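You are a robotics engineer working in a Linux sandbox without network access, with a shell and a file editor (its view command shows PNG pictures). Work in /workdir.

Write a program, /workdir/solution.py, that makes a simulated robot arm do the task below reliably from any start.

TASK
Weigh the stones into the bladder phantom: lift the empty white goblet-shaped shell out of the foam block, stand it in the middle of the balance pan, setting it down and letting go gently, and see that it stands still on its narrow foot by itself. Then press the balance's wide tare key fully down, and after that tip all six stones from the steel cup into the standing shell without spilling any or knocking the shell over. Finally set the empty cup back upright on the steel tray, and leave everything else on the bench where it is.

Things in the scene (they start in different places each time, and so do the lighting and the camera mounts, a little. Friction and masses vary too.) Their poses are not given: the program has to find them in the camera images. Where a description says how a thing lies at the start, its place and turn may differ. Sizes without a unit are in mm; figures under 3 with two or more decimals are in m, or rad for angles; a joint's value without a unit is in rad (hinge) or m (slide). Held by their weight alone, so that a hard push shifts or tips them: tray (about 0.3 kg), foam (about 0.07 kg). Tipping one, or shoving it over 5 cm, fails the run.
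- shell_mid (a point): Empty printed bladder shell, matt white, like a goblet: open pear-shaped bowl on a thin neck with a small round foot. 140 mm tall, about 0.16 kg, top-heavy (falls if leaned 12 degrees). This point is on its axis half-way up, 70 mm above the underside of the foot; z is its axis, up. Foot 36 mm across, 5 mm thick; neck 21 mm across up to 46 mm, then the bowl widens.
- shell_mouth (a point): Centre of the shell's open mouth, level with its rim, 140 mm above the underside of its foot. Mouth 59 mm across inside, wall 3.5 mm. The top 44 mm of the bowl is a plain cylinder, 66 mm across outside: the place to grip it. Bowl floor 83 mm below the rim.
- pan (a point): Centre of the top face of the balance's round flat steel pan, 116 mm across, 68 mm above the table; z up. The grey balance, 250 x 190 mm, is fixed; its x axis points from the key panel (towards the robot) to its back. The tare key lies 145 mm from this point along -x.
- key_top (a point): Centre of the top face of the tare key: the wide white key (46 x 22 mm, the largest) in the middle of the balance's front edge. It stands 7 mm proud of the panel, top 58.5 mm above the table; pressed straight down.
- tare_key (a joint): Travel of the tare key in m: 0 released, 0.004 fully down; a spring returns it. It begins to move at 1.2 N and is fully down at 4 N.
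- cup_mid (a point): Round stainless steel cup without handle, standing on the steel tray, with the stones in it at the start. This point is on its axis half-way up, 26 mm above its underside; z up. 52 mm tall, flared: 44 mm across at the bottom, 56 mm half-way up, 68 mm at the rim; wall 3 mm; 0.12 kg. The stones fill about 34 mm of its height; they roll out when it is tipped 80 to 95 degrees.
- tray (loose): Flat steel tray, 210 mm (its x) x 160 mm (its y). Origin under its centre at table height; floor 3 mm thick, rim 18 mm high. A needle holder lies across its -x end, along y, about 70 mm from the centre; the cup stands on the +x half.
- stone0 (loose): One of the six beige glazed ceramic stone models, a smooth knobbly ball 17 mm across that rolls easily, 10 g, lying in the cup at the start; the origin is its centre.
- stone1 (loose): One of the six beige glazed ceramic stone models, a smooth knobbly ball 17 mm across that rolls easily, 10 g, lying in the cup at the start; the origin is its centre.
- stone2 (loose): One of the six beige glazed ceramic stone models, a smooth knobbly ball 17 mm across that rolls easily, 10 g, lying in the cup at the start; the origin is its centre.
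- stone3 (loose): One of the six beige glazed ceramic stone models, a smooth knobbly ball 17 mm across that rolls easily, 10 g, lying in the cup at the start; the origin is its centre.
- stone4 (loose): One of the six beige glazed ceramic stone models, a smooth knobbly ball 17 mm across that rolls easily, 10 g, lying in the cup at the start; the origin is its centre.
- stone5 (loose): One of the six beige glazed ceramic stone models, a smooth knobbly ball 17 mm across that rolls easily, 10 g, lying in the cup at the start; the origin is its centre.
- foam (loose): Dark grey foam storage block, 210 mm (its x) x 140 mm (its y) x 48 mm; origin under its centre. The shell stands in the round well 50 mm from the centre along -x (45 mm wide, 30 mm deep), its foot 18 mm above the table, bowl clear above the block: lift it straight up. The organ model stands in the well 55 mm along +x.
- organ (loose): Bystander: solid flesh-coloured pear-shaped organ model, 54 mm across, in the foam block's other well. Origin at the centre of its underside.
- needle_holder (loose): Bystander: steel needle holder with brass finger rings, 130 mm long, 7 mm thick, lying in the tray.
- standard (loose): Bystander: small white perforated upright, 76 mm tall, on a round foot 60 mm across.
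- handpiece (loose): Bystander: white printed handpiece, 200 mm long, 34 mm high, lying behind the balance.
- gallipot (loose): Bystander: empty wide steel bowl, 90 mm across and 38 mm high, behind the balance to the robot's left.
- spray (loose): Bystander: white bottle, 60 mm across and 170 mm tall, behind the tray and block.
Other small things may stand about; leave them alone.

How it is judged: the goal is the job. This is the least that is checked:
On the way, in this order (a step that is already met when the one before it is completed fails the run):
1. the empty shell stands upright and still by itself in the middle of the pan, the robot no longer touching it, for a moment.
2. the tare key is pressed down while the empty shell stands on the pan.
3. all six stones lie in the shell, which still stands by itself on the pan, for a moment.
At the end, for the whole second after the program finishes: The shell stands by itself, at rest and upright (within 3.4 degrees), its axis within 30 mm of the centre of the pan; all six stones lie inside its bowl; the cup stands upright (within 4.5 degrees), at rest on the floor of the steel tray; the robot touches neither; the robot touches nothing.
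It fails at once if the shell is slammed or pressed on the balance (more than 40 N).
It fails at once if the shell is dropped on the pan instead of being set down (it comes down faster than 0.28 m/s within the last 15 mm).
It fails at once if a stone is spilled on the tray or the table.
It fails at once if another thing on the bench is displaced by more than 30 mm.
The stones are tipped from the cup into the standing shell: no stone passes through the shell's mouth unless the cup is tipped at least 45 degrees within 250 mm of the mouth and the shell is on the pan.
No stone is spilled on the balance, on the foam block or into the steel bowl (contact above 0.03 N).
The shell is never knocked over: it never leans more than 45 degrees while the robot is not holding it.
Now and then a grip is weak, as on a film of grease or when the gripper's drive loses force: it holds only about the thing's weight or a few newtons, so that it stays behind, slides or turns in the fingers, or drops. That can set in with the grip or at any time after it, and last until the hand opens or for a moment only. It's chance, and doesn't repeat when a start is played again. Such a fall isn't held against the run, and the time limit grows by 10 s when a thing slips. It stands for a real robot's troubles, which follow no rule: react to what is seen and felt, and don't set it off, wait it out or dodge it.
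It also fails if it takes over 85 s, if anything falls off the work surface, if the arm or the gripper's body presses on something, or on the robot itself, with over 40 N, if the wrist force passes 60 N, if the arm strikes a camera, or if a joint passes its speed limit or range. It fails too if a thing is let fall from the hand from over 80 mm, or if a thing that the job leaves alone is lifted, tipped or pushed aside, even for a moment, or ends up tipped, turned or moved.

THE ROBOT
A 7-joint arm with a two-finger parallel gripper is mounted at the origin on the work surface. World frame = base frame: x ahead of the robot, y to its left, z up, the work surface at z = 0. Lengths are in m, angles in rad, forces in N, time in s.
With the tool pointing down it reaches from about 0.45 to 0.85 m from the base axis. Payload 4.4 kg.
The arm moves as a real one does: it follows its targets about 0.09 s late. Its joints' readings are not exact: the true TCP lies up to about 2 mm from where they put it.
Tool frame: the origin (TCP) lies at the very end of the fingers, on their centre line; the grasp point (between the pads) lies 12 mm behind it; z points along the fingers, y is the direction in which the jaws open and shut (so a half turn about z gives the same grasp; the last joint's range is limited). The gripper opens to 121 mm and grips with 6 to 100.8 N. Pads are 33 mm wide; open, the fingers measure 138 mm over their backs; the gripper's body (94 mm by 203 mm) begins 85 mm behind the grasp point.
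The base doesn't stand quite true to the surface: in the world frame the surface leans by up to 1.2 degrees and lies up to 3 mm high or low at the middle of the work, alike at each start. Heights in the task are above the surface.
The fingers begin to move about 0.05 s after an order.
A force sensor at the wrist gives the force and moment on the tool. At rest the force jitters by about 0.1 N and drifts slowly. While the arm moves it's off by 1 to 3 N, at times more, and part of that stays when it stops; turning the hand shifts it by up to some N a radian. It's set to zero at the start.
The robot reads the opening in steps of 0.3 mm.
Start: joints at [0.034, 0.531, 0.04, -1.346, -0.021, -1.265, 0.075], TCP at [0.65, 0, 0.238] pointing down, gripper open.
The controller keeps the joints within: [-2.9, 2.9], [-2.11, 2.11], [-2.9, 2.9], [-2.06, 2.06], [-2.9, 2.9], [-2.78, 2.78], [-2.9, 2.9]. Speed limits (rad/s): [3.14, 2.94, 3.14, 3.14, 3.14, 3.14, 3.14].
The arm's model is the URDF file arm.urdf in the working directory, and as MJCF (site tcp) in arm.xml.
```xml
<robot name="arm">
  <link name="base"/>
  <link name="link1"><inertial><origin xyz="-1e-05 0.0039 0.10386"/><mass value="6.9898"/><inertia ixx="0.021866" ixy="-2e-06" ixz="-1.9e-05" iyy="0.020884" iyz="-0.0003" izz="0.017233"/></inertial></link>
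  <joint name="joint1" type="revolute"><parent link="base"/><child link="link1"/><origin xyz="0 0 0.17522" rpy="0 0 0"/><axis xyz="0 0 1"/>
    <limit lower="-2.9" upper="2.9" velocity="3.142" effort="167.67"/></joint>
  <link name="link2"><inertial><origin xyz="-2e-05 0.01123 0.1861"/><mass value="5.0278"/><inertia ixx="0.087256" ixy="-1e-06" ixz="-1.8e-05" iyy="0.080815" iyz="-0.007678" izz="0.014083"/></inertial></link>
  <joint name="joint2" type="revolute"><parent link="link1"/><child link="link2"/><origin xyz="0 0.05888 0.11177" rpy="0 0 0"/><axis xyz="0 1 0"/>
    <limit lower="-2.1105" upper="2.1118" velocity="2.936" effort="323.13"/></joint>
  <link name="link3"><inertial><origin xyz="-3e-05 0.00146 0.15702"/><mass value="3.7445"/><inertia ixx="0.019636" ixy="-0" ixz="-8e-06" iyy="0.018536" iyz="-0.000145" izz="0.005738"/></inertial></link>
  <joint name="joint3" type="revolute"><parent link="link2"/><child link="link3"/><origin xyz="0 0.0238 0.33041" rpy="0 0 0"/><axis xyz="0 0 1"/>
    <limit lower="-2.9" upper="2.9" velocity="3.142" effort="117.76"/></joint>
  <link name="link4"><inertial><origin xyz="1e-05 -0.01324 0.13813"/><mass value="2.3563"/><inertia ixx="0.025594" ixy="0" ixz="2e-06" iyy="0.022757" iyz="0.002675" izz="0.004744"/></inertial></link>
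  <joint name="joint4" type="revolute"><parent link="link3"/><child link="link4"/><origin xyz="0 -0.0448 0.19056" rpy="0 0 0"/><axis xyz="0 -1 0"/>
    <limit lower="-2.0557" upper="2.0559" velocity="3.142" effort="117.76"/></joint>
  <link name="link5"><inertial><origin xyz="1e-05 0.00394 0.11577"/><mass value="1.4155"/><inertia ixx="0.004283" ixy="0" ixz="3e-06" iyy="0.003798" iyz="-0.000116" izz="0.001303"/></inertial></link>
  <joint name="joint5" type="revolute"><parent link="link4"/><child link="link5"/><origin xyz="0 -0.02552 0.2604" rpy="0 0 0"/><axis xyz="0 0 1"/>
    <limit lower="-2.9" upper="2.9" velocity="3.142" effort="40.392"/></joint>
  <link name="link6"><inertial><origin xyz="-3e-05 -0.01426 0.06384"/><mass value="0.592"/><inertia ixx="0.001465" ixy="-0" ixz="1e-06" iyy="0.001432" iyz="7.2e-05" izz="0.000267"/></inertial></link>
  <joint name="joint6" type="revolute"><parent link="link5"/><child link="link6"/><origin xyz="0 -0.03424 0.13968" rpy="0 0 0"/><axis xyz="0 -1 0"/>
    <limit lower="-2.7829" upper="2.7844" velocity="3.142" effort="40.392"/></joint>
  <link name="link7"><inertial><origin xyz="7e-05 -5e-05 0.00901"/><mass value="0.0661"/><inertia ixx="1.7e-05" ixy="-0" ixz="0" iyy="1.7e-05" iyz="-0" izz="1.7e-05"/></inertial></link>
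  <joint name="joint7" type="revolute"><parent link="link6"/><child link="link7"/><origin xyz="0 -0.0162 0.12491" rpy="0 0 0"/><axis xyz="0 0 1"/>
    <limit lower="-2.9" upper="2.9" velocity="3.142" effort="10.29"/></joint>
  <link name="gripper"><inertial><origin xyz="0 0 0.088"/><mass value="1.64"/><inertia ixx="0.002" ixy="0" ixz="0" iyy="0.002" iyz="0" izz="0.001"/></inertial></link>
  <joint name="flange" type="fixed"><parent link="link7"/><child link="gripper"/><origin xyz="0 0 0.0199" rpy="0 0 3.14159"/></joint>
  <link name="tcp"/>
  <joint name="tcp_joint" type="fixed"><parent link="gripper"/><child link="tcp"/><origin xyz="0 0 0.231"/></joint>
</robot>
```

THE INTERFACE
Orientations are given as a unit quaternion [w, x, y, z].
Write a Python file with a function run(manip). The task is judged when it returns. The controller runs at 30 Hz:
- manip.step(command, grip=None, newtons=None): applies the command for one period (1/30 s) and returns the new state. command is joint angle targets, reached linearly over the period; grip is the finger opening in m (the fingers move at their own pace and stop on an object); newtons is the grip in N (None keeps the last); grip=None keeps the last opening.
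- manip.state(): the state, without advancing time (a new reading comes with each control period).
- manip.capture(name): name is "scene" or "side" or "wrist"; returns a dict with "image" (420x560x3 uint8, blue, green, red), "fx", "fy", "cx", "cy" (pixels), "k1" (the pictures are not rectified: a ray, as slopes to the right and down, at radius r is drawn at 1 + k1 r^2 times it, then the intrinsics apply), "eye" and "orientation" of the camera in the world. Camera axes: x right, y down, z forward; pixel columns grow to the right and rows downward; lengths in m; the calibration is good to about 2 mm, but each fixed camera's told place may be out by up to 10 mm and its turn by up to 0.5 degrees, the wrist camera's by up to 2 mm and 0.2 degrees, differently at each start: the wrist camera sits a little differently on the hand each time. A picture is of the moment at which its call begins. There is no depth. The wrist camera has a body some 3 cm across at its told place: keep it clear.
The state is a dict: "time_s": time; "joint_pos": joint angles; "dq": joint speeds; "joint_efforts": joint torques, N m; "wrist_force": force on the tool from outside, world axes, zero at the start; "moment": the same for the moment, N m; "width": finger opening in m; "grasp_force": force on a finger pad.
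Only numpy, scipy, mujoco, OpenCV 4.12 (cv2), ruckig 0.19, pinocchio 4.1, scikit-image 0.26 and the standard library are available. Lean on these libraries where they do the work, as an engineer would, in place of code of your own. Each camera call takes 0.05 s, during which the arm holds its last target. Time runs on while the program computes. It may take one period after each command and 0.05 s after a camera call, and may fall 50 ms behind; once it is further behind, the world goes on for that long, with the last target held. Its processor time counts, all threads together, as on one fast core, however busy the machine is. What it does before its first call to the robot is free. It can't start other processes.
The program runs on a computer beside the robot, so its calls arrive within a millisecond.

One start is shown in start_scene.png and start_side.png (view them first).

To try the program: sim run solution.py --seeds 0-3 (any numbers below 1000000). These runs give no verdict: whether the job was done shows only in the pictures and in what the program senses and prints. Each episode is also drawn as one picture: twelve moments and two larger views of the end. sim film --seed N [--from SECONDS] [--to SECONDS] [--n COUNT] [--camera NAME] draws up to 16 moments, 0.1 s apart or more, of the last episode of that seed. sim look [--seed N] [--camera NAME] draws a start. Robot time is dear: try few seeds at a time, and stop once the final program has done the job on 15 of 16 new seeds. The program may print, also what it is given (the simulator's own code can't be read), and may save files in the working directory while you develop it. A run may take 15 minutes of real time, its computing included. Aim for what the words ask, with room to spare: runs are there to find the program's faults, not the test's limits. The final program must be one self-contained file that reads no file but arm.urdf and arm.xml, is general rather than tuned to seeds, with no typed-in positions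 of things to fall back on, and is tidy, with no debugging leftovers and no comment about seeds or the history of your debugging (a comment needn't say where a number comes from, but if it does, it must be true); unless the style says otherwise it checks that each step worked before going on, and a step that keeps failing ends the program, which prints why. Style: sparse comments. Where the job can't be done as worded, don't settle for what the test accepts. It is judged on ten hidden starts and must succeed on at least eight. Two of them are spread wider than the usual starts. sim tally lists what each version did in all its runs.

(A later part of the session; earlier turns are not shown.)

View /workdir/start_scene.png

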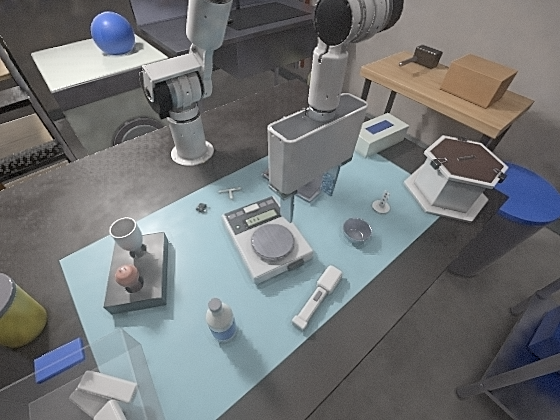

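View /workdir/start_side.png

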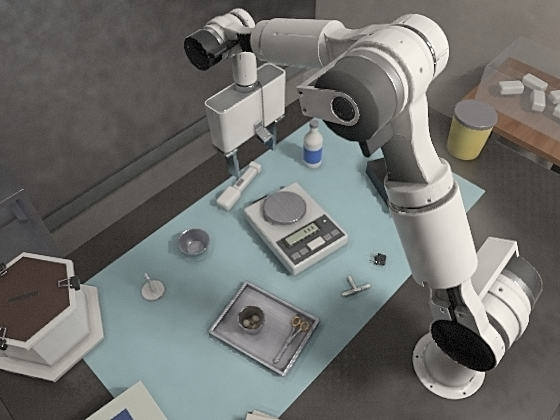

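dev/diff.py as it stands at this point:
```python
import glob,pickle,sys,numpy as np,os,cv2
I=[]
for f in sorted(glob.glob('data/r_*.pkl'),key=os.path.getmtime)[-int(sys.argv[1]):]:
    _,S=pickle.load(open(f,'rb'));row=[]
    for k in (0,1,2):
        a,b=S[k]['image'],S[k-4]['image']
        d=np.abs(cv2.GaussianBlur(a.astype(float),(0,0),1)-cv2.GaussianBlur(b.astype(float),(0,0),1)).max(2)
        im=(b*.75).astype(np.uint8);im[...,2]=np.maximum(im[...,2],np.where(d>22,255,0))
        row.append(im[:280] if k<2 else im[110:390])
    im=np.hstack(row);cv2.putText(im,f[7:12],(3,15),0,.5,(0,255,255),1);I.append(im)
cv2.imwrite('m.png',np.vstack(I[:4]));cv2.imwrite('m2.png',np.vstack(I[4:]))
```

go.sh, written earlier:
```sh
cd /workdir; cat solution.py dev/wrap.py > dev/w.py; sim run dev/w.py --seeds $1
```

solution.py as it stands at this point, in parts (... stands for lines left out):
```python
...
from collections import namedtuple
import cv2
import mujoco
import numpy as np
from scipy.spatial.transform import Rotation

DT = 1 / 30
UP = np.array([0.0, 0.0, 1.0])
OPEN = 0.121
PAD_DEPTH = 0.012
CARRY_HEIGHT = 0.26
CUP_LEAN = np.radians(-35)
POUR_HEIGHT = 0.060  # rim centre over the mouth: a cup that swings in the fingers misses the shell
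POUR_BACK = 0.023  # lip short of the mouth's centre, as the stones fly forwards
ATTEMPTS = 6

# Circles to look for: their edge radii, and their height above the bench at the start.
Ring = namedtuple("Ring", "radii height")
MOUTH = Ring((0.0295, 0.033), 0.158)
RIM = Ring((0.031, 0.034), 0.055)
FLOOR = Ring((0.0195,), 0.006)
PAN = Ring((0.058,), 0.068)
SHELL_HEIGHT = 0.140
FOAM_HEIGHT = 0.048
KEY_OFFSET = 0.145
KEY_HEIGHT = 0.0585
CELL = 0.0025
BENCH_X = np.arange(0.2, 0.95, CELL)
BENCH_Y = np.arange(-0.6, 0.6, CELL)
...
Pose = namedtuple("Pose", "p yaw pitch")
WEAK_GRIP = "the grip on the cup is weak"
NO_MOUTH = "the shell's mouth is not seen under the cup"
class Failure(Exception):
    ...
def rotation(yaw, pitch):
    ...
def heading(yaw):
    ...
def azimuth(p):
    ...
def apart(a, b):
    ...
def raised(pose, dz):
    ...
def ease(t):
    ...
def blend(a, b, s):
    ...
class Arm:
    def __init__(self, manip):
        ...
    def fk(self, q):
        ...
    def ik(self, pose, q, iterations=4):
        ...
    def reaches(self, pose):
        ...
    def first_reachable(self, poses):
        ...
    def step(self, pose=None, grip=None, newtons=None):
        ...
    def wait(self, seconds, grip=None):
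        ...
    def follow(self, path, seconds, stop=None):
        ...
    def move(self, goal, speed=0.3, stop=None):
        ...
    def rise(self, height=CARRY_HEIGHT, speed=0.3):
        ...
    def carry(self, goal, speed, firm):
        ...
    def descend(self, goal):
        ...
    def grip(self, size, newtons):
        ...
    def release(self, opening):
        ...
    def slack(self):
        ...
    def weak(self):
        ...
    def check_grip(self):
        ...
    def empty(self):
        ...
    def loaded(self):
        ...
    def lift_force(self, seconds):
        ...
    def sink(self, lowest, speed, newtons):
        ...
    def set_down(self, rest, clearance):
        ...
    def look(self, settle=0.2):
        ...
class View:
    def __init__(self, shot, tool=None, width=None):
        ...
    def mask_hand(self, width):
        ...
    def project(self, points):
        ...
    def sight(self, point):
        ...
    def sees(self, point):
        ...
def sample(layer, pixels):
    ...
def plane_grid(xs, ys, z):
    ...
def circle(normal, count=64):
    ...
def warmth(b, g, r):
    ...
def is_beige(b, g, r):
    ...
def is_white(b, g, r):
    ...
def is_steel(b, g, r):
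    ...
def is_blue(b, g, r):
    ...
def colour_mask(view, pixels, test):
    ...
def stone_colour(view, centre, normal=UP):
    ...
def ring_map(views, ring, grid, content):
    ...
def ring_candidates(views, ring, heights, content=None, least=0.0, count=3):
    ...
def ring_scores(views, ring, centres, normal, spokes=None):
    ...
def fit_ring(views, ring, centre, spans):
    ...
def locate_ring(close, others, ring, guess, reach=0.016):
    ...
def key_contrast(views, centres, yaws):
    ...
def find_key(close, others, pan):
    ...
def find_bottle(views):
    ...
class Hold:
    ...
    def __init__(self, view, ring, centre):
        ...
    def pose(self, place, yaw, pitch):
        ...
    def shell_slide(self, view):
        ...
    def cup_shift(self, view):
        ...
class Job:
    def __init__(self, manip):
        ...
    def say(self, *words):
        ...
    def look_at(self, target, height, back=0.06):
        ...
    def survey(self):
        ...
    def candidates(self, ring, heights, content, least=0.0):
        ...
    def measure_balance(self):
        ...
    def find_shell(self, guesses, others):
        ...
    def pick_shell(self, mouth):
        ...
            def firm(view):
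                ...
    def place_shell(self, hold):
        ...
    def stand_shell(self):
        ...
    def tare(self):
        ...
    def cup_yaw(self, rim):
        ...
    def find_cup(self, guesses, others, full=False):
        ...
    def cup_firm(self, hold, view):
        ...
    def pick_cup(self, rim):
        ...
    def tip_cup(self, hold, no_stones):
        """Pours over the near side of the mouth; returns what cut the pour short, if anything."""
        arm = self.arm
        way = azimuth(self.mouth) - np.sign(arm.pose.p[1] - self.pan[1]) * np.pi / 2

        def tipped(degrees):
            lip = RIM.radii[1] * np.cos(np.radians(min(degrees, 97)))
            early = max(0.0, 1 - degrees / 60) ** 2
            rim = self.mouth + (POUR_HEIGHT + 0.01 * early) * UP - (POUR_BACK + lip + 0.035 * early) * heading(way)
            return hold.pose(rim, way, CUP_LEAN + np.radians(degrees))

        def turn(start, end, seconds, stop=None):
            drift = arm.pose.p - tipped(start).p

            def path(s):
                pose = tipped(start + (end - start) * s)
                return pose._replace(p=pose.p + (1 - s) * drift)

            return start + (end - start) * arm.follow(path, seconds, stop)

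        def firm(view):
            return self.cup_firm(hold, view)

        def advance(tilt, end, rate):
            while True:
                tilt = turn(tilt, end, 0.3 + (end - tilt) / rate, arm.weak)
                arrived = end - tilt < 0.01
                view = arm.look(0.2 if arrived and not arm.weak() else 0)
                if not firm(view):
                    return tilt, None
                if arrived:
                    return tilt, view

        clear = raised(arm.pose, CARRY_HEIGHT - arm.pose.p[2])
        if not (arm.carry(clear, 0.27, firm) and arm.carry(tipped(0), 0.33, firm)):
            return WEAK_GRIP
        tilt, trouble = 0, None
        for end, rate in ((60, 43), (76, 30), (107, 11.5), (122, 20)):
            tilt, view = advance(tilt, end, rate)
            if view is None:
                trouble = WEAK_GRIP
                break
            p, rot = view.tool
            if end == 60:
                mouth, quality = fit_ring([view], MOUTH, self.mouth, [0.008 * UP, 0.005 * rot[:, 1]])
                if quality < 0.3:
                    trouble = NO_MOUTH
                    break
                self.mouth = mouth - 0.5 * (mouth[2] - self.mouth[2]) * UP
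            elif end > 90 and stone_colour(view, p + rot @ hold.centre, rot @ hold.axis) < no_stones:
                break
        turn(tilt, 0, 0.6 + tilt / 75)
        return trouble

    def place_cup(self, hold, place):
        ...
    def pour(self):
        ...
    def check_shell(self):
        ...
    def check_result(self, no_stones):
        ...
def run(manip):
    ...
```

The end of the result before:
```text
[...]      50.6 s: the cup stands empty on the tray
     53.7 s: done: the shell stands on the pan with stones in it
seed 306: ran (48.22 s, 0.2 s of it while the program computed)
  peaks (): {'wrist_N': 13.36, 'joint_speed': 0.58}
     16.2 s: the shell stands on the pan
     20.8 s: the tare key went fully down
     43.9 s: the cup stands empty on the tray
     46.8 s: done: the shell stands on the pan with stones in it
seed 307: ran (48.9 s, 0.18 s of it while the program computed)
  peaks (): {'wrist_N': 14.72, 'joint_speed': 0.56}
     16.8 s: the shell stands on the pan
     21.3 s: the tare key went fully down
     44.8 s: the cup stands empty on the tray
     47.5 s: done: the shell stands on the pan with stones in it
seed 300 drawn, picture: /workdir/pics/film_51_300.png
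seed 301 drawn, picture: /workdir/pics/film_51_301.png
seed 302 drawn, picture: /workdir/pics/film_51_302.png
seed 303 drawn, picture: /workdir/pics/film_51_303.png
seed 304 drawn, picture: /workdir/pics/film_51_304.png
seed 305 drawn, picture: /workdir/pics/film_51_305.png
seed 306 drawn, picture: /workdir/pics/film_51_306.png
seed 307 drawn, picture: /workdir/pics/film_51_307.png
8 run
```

```bash
cd /workdir; python - <<'E'
import cv2,numpy as np,ast
I=[cv2.imread(f'pics/film_51_{s}.png')[675:] for s in range(300,308)]
I=[np.hstack([i[:310,:600],i[110:420,700:1050]]) for i in I]
cv2.imwrite('m.png',np.vstack([np.hstack(I[i:i+2]) for i in range(0,8,2)]))
s=open('solution.py').read()
t=s.replace("rim centre over the mouth: a cup that swings in the fingers misses the shell","rim centre over the mouth: room for the cup to swing in a weak grip")
assert t!=s and ast.dump(ast.parse(s))==ast.dump(ast.parse(t));open('solution.py','w').write(t)
E
sim tally | tail -25
```

View /workdir/m.png

```text
version 1, dev/p0.py: 1 runs, on seeds 0; peak wrist force 0 N, highest fall 0 mm, largest shift of a thing to be left alone 0 mm
version 2, dev/p1.py: 8 runs, on seeds 0-7; peak wrist force 2 N, highest fall 0 mm, largest shift of a thing to be left alone 0 mm
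version 3, dev/w.py: 2 runs, on seeds 0-1; peak wrist force 16 N, highest fall 64 mm, largest shift of a thing to be left alone 0 mm
version 4, dev/w.py: 4 runs, on seeds 2-5; peak wrist force 16 N, highest fall 66 mm, largest shift of a thing to be left alone 0 mm
version 5, dev/w.py: 8 runs, on seeds 6-13; peak wrist force 15 N, highest fall 76 mm, largest shift of a thing to be left alone 0 mm
version 6, dev/w.py: 1 runs, on seeds 14; peak wrist force 16 N, highest fall 79 mm, largest shift of a thing to be left alone 0 mm
version 7, dev/w.py: 1 runs, on seeds 15; peak wrist force 15 N, highest fall 662 mm, largest shift of a thing to be left alone 7 mm
version 8, dev/w.py: 1 runs, on seeds 15; peak wrist force 15 N, highest fall 76 mm, largest shift of a thing to be left alone 0 mm
version 9, dev/w.py: 1 runs, on seeds 15; peak wrist force 15 N, highest fall 74 mm, largest shift of a thing to be left alone 0 mm
version 10, dev/w.py: 8 runs, on seeds 100-107; peak wrist force 17 N, highest fall 91 mm, largest shift of a thing to be left alone 0 mm
version 11, dev/w.py: 8 runs, on seeds 200-207; peak wrist force 15 N, highest fall 89 mm, largest shift of a thing to be left alone 0 mm
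version 12, solution.py: 8 runs, on seeds 300-307; peak wrist force 16 N, highest fall 90 mm, largest shift of a thing to be left alone 0 mm
The program as it stands hasn't run.
```

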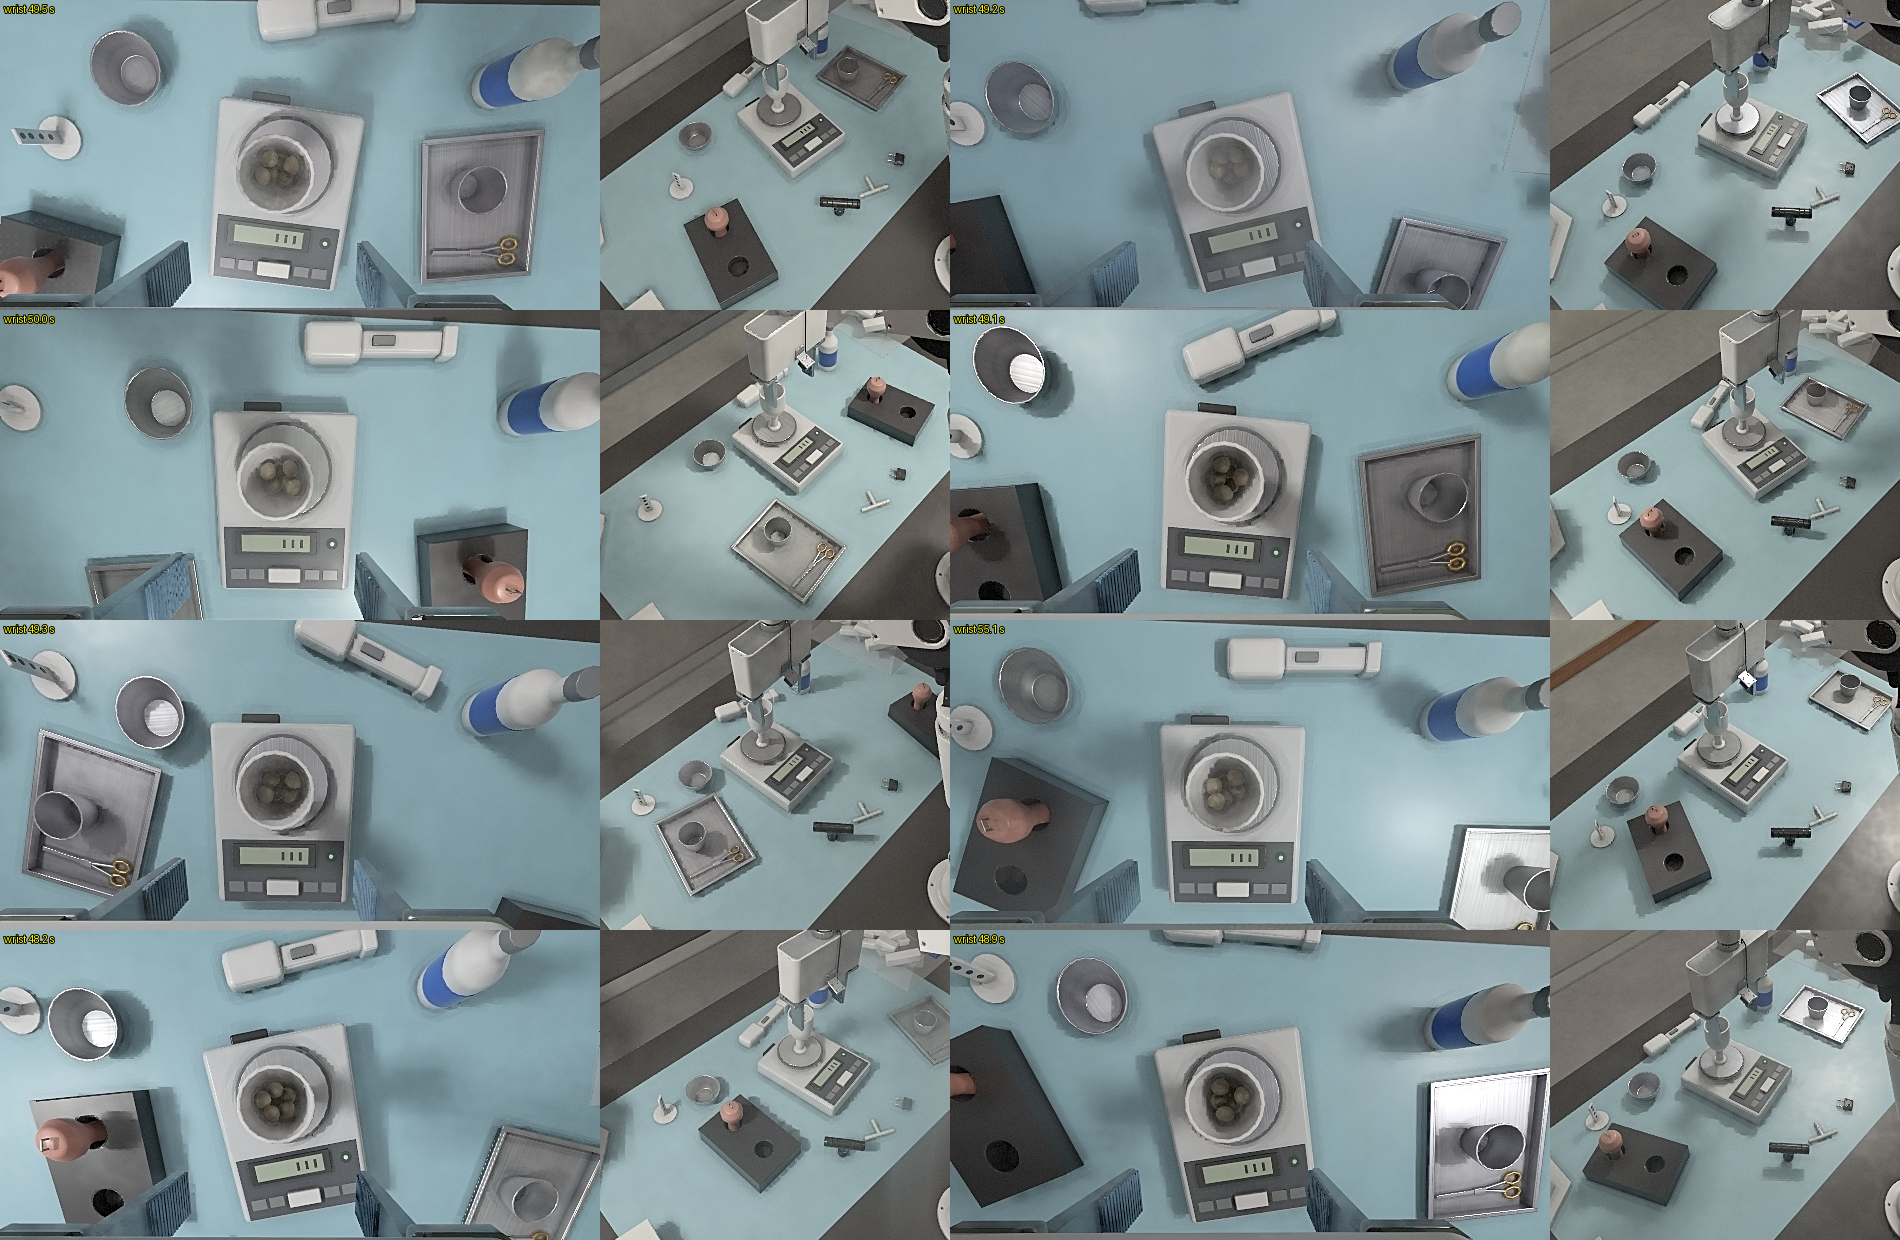

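```bash
cd /workdir; python - <<'E'
s=open('solution.py').read()
def rep(a,b):
    global s
    assert s.count(a)==1,(a,s.count(a)); s=s.replace(a,b)
i=s.index("POUR_HEIGHT =");j=s.index("ATTEMPTS =")
s=s[:i]+'''# The cup's lip over the mouth by tilt in degrees: room to swing at first, then low for a short fall.
POUR_TILTS = (0, 30, 60, 69, 76, 86)
POUR_HEIGHTS = (0.070, 0.046, 0.030, 0.012, 0.009, 0.006)
POUR_BACK = 0.014  # lip short of the mouth's centre, as the stones fly forwards
'''+s[j:]
i=s.index("            lip = RIM.radii[1] * np.cos");j=s.index("            return hold.pose(rim, way")
s=s[:i]+'''            tilt = np.radians(min(degrees, 97))
            back = POUR_BACK + 0.045 * max(0.0, 1 - degrees / 69) ** 2
            lip = self.mouth + np.interp(degrees, POUR_TILTS, POUR_HEIGHTS) * UP - back * heading(way)
            rim = lip + RIM.radii[1] * (np.sin(tilt) * UP - np.cos(tilt) * heading(way))
'''+s[j:]
rep("((60, 43), (76, 30),","((60, 43), (76, 22),")
rep('''        turn(tilt, 0, 0.6 + tilt / 75)
''','''        arm.move(raised(arm.pose, 0.03))
        turn(tilt, 0, 0.6 + tilt / 75)
''')
open('solution.py','w').write(s)
E
python dev/mock.py | tail -3; sh dev/go.sh 400-403 | grep -v -e drawn -e printed | cut -c1-120; sim tally | tail -2; python dev/diff.py 8;  python - <<'E'
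import glob,pickle,numpy as np,os,cv2
R=[]
for f in sorted(glob.glob('/workdir/data/r_*.pkl'),key=os.path.getmtime)[-4:]:
    _,S=pickle.load(open(f,'rb'));S=[c for c in S if c['state']['time_s']>22 and .05<c['state']['width']<.072][-4:-1]
    R.append(np.hstack([cv2.resize(c['image'][130:270,180:320],None,fx=2,fy=2) for c in S]))
cv2.imwrite('/workdir/m.png',np.vstack([np.hstack(R[:2]),np.hstack(R[2:])]))
E
```

View /workdir/m.png

View /workdir/m2.png

```text
0
seed 400: ran (51.71 s, 0.12 s of it while the program computed)
  peaks (): {'wrist_N': 14.23, 'joint_speed': 0.58}
     16.5 s: the shell stands on the pan
     21.3 s: the tare key went fully down
     44.7 s: the cup stands empty on the tray
     47.6 s: done: the shell stands on the pan with stones in it
    log 96032
seed 401: ran (53.28 s, 0.19 s of it while the program computed)
  peaks (): {'wrist_N': 13.73, 'joint_speed': 0.6}
     17.0 s: the shell stands on the pan
     21.7 s: the tare key went fully down
     45.5 s: the cup stands empty on the tray
     49.1 s: done: the shell stands on the pan with stones in it
    log 03183
seed 402: ran (63.72 s, 0.13 s of it while the program computed)
  peaks (): {'wrist_N': 14.88, 'joint_speed': 0.57}
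      8.1 s: the grip on the shell is weak; putting it back
     22.8 s: the shell stands on the pan
     27.2 s: the tare key went fully down
     32.8 s: the grip on the cup is weak; putting it back
     56.6 s: the cup stands empty on the tray
     59.7 s: done: the shell stands on the pan with stones in it
    log 49565
    WEAK 62 [(7.92, 26.2, 62.8), (7.95, 14.5, 63.1), (8.03, 12.0, 63.1)] (33.2, 2.7, 65.5)
seed 403: ran (53.1 s, 0.18 s of it while the program computed)
  peaks (): {'wrist_N': 13.99, 'joint_speed': 0.59}
     17.7 s: the shell stands on the pan
     22.3 s: the tare key went fully down
     46.0 s: the cup stands empty on the tray
     49.1 s: done: the shell stands on the pan with stones in it
    log 75526
4 run
version 13, dev/w.py: 4 runs, on seeds 400-403; peak wrist force 15 N, highest fall 66 mm, largest shift of a thing to be left alone 0 mm
The program as it stands hasn't run.
```

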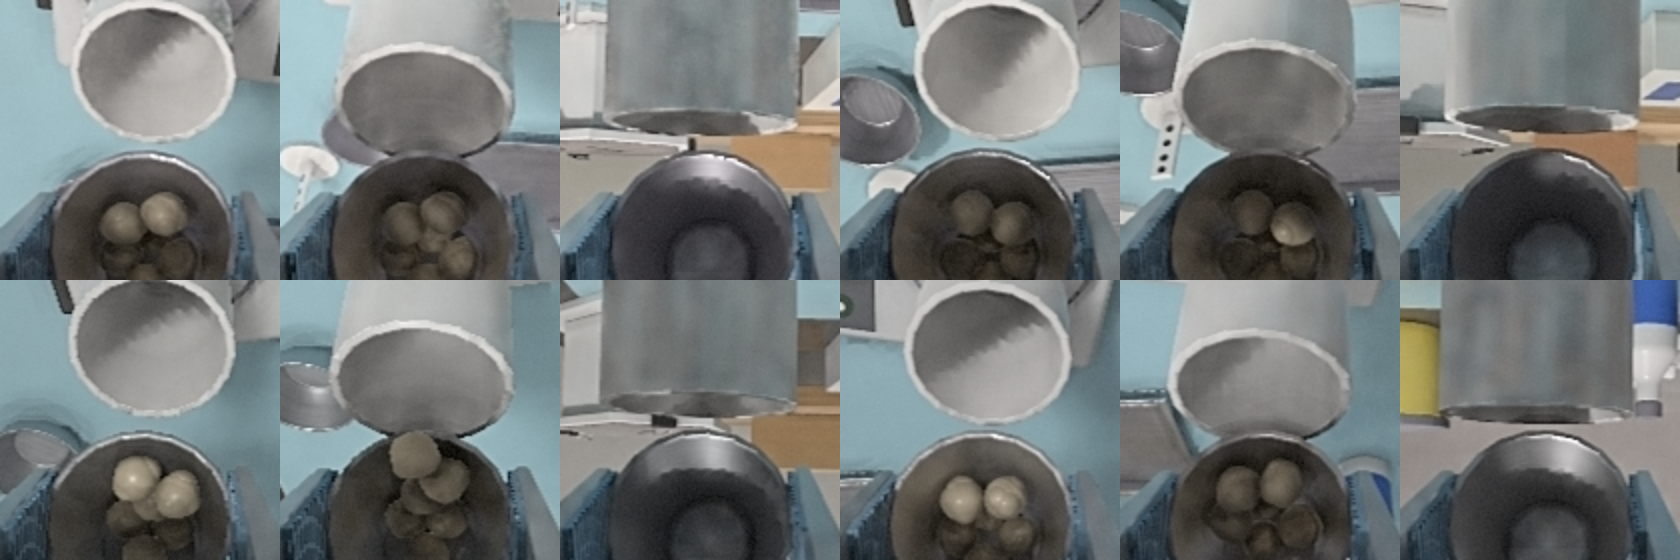

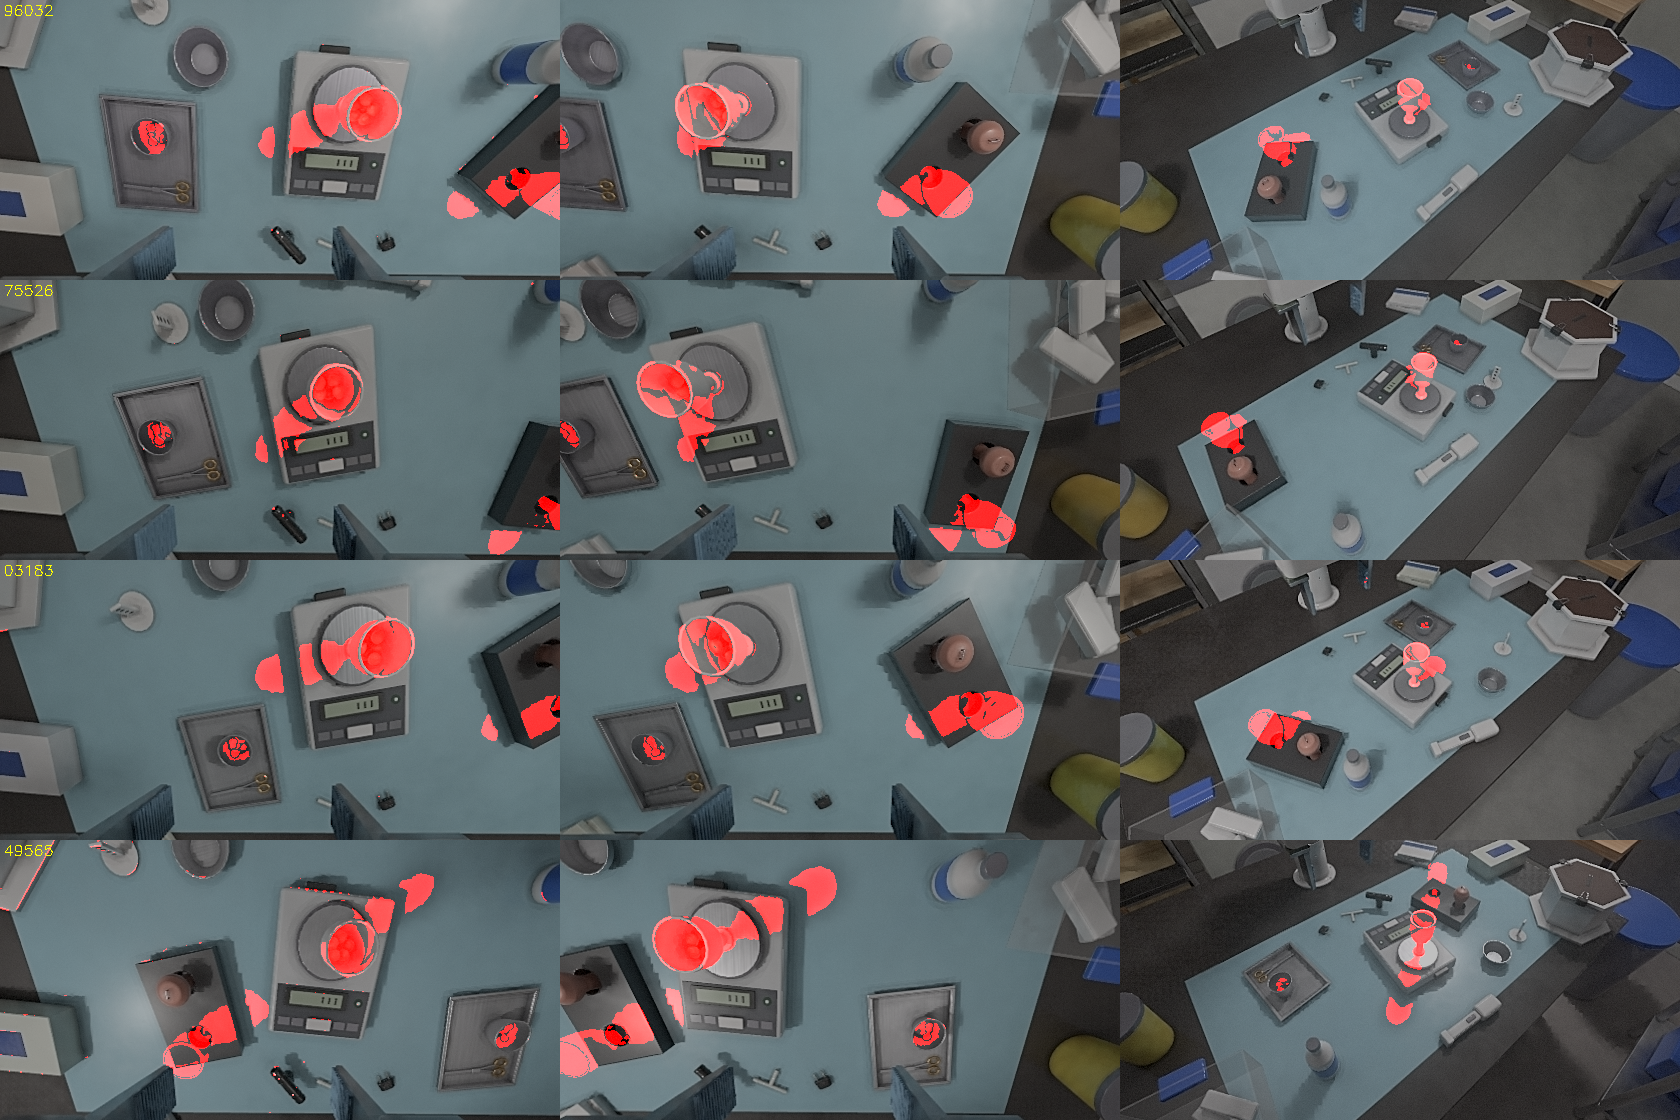

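```bash
cd /workdir; sim run solution.py --seeds 404-415 > dev/o.txt; sed -E 's/forces smoothed.*limit//' dev/o.txt | grep -v -e printed -e drawn -e "on the pan$" -e "fully down" -e "stands empty"| cut -c1-120; sim tally | tail -2; python - <<'E'
import cv2,numpy as np,re
F=re.findall(r'picture: (\S+)',open('dev/o.txt').read())
I=[cv2.imread(f)[675:] for f in F]
I=[np.hstack([i[:300,:600],i[120:420,700:1080]]) for i in I]
cv2.imwrite('m.png',np.vstack([np.hstack(I[i:i+2]) for i in range(0,12,2)]))
E
```

View /workdir/m.png

```text
seed 404: ran (49.09 s, 0.21 s of it while the program computed)
  peaks (): {'wrist_N': 14.06, 'joint_speed': 0.59}
     47.7 s: done: the shell stands on the pan with stones in it
seed 405: ran (50.42 s, 0.2 s of it while the program computed)
  peaks (): {'wrist_N': 15.94, 'joint_speed': 0.58}
     49.0 s: done: the shell stands on the pan with stones in it
seed 406: ran (48.65 s, 0.2 s of it while the program computed)
  peaks (): {'wrist_N': 13.69, 'joint_speed': 0.59}
     47.2 s: done: the shell stands on the pan with stones in it
seed 407: ran (50.46 s, 0.21 s of it while the program computed)
  peaks (): {'wrist_N': 13.32, 'joint_speed': 0.6}
     49.1 s: done: the shell stands on the pan with stones in it
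seed 408: ran (56.88 s, 0.12 s of it while the program computed)
  peaks (): {'wrist_N': 15.29, 'joint_speed': 0.56}
      8.5 s: the grip on the shell is weak; putting it back
     55.5 s: done: the shell stands on the pan with stones in it
seed 409: ran (49.14 s, 0.19 s of it while the program computed)
  peaks (): {'wrist_N': 14.72, 'joint_speed': 0.56}
     47.7 s: done: the shell stands on the pan with stones in it
seed 410: ran (48.38 s, 0.19 s of it while the program computed)
  peaks (): {'wrist_N': 13.68, 'joint_speed': 0.56}
     47.0 s: done: the shell stands on the pan with stones in it
seed 411: ran (49.78 s, 0.2 s of it while the program computed)
  peaks (): {'wrist_N': 14.38, 'joint_speed': 0.56}
     48.4 s: done: the shell stands on the pan with stones in it
seed 412: ran (55.67 s, 0.17 s of it while the program computed)
  peaks (): {'wrist_N': 15.36, 'joint_speed': 0.56}
      8.1 s: the grip on the shell is weak; putting it back
     54.3 s: done: the shell stands on the pan with stones in it
seed 413: ran (49.77 s, 0.12 s of it while the program computed)
  peaks (): {'wrist_N': 14.53, 'joint_speed': 0.59}
     48.4 s: done: the shell stands on the pan with stones in it
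seed 414: ran (50.08 s, 0.19 s of it while the program computed)
  peaks (): {'wrist_N': 14.19, 'joint_speed': 0.58}
     48.7 s: done: the shell stands on the pan with stones in it
seed 415: ran (49.92 s, 0.17 s of it while the program computed)
  peaks (): {'wrist_N': 15.89, 'joint_speed': 0.56}
     48.5 s: done: the shell stands on the pan with stones in it
12 run
version 13, dev/w.py: 4 runs, on seeds 400-403; peak wrist force 15 N, highest fall 66 mm, largest shift of a thing to be left alone 0 mm
version 14, solution.py as it stands: 12 runs, on seeds 404-415; peak wrist force 16 N, highest fall 65 mm, largest shift of a thing to be left alone 0 mm
```

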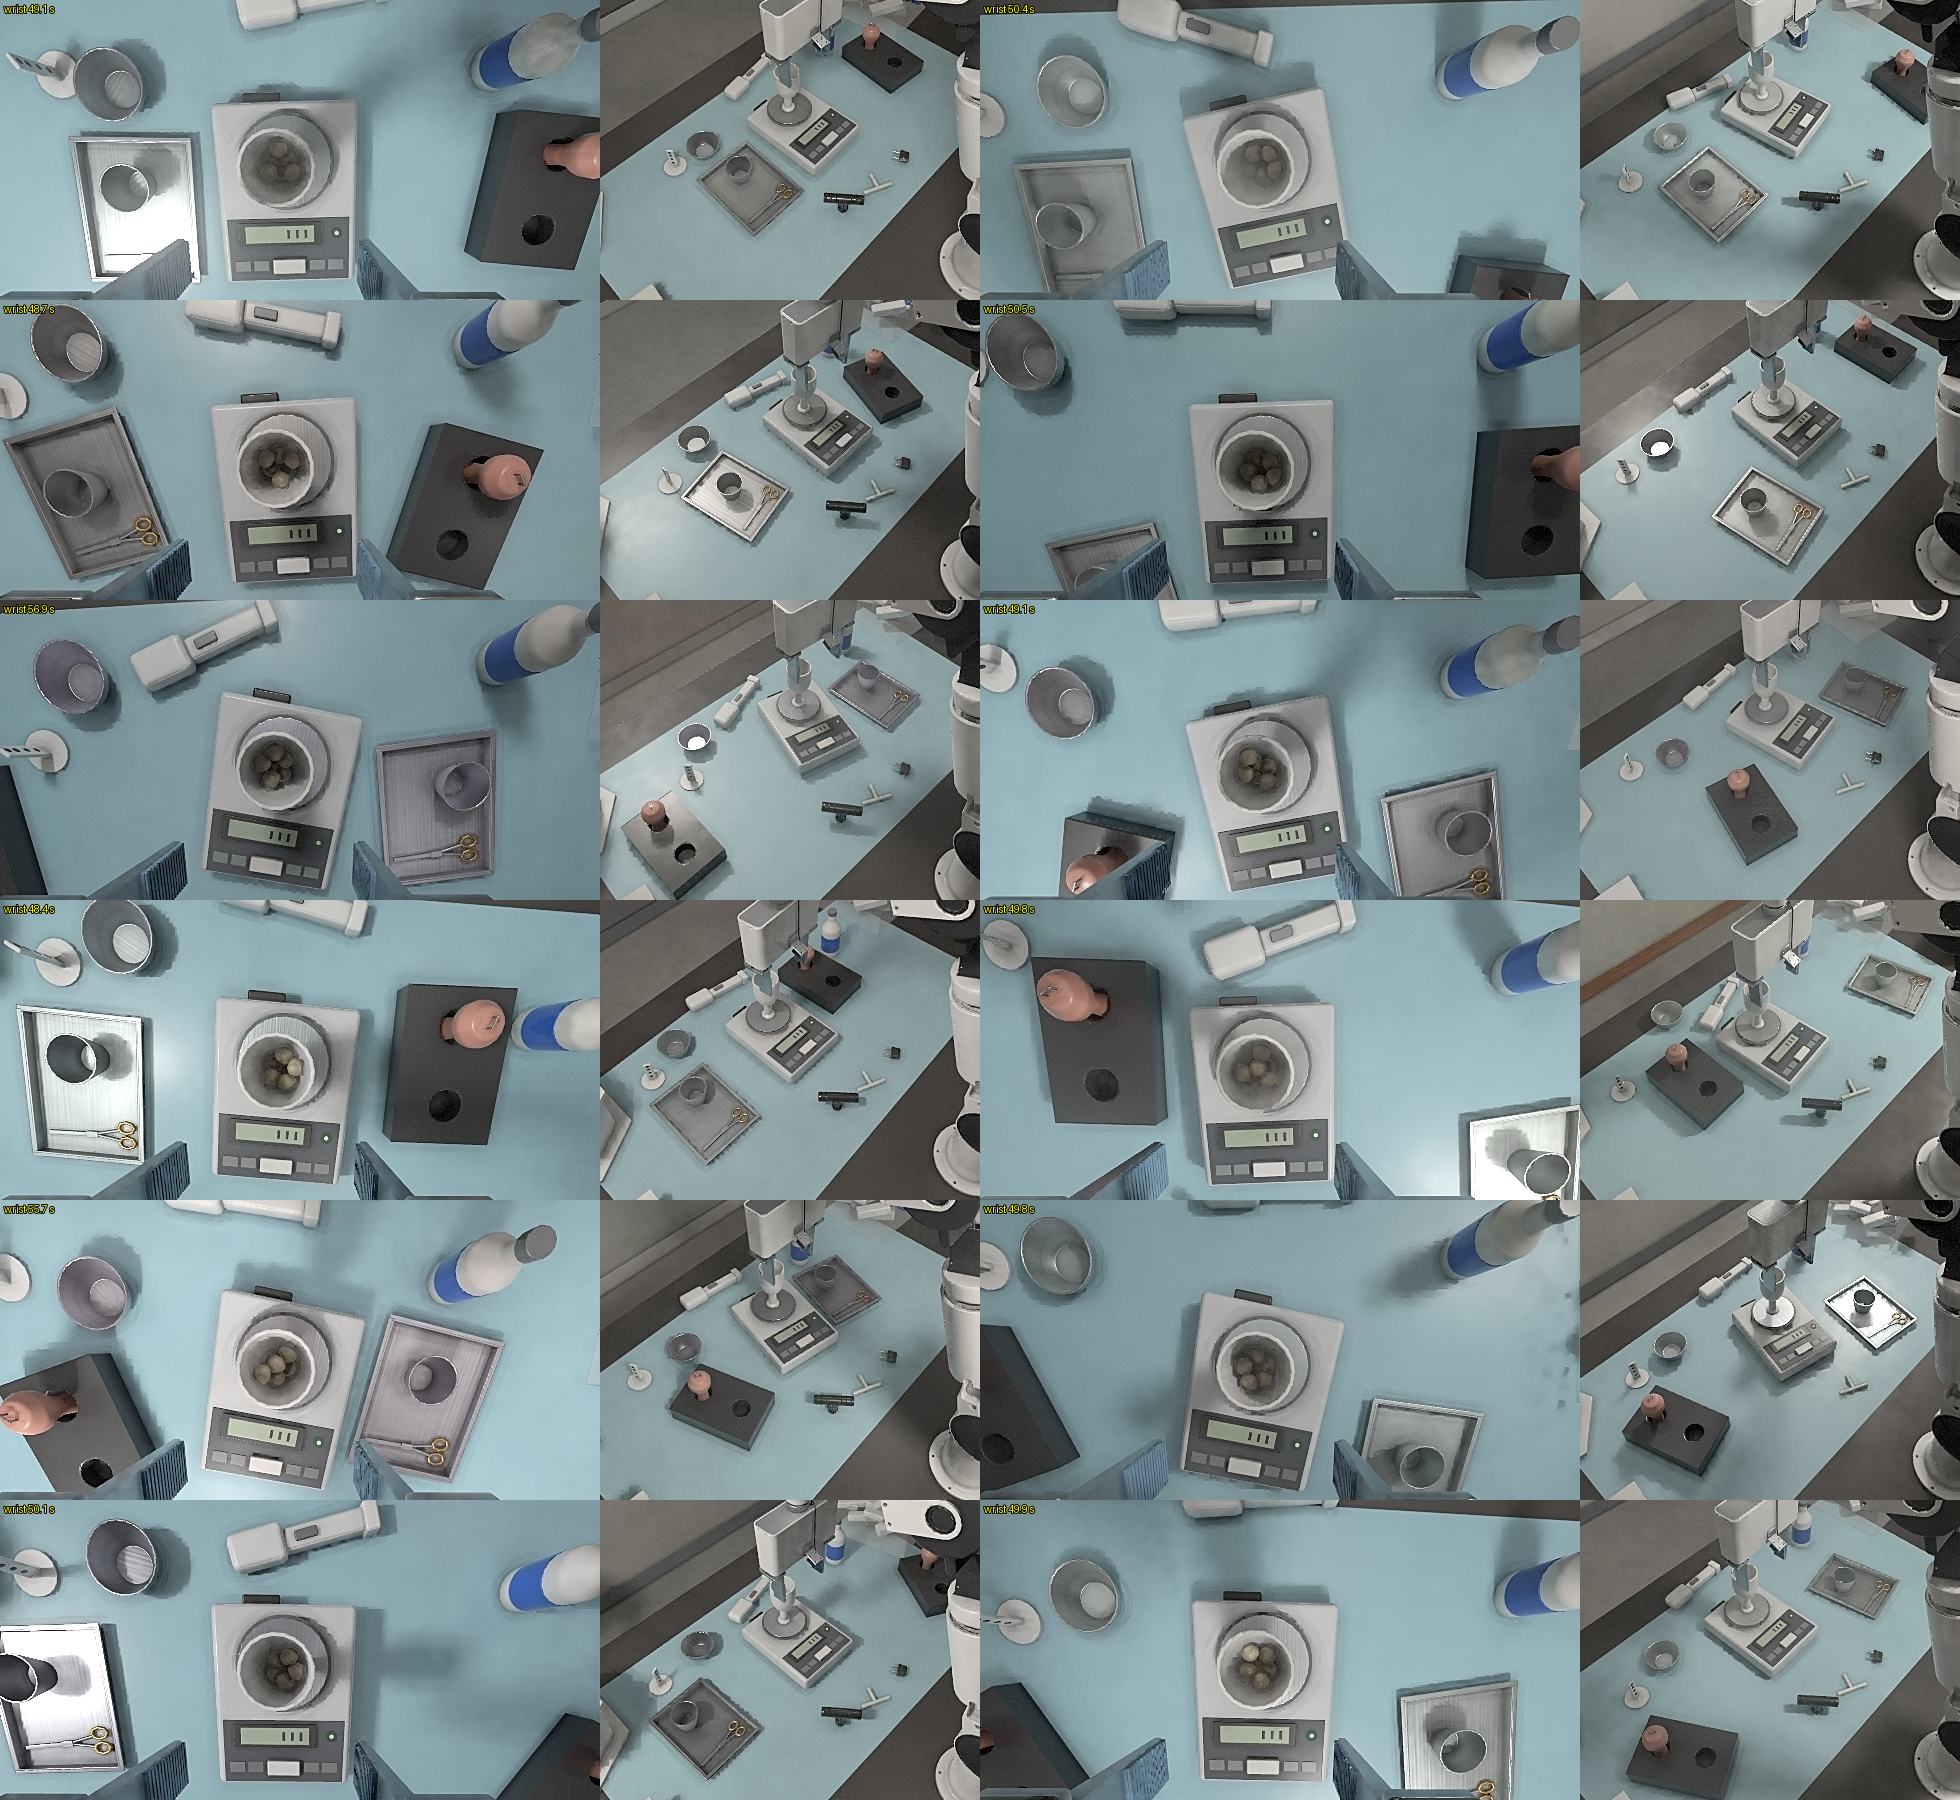

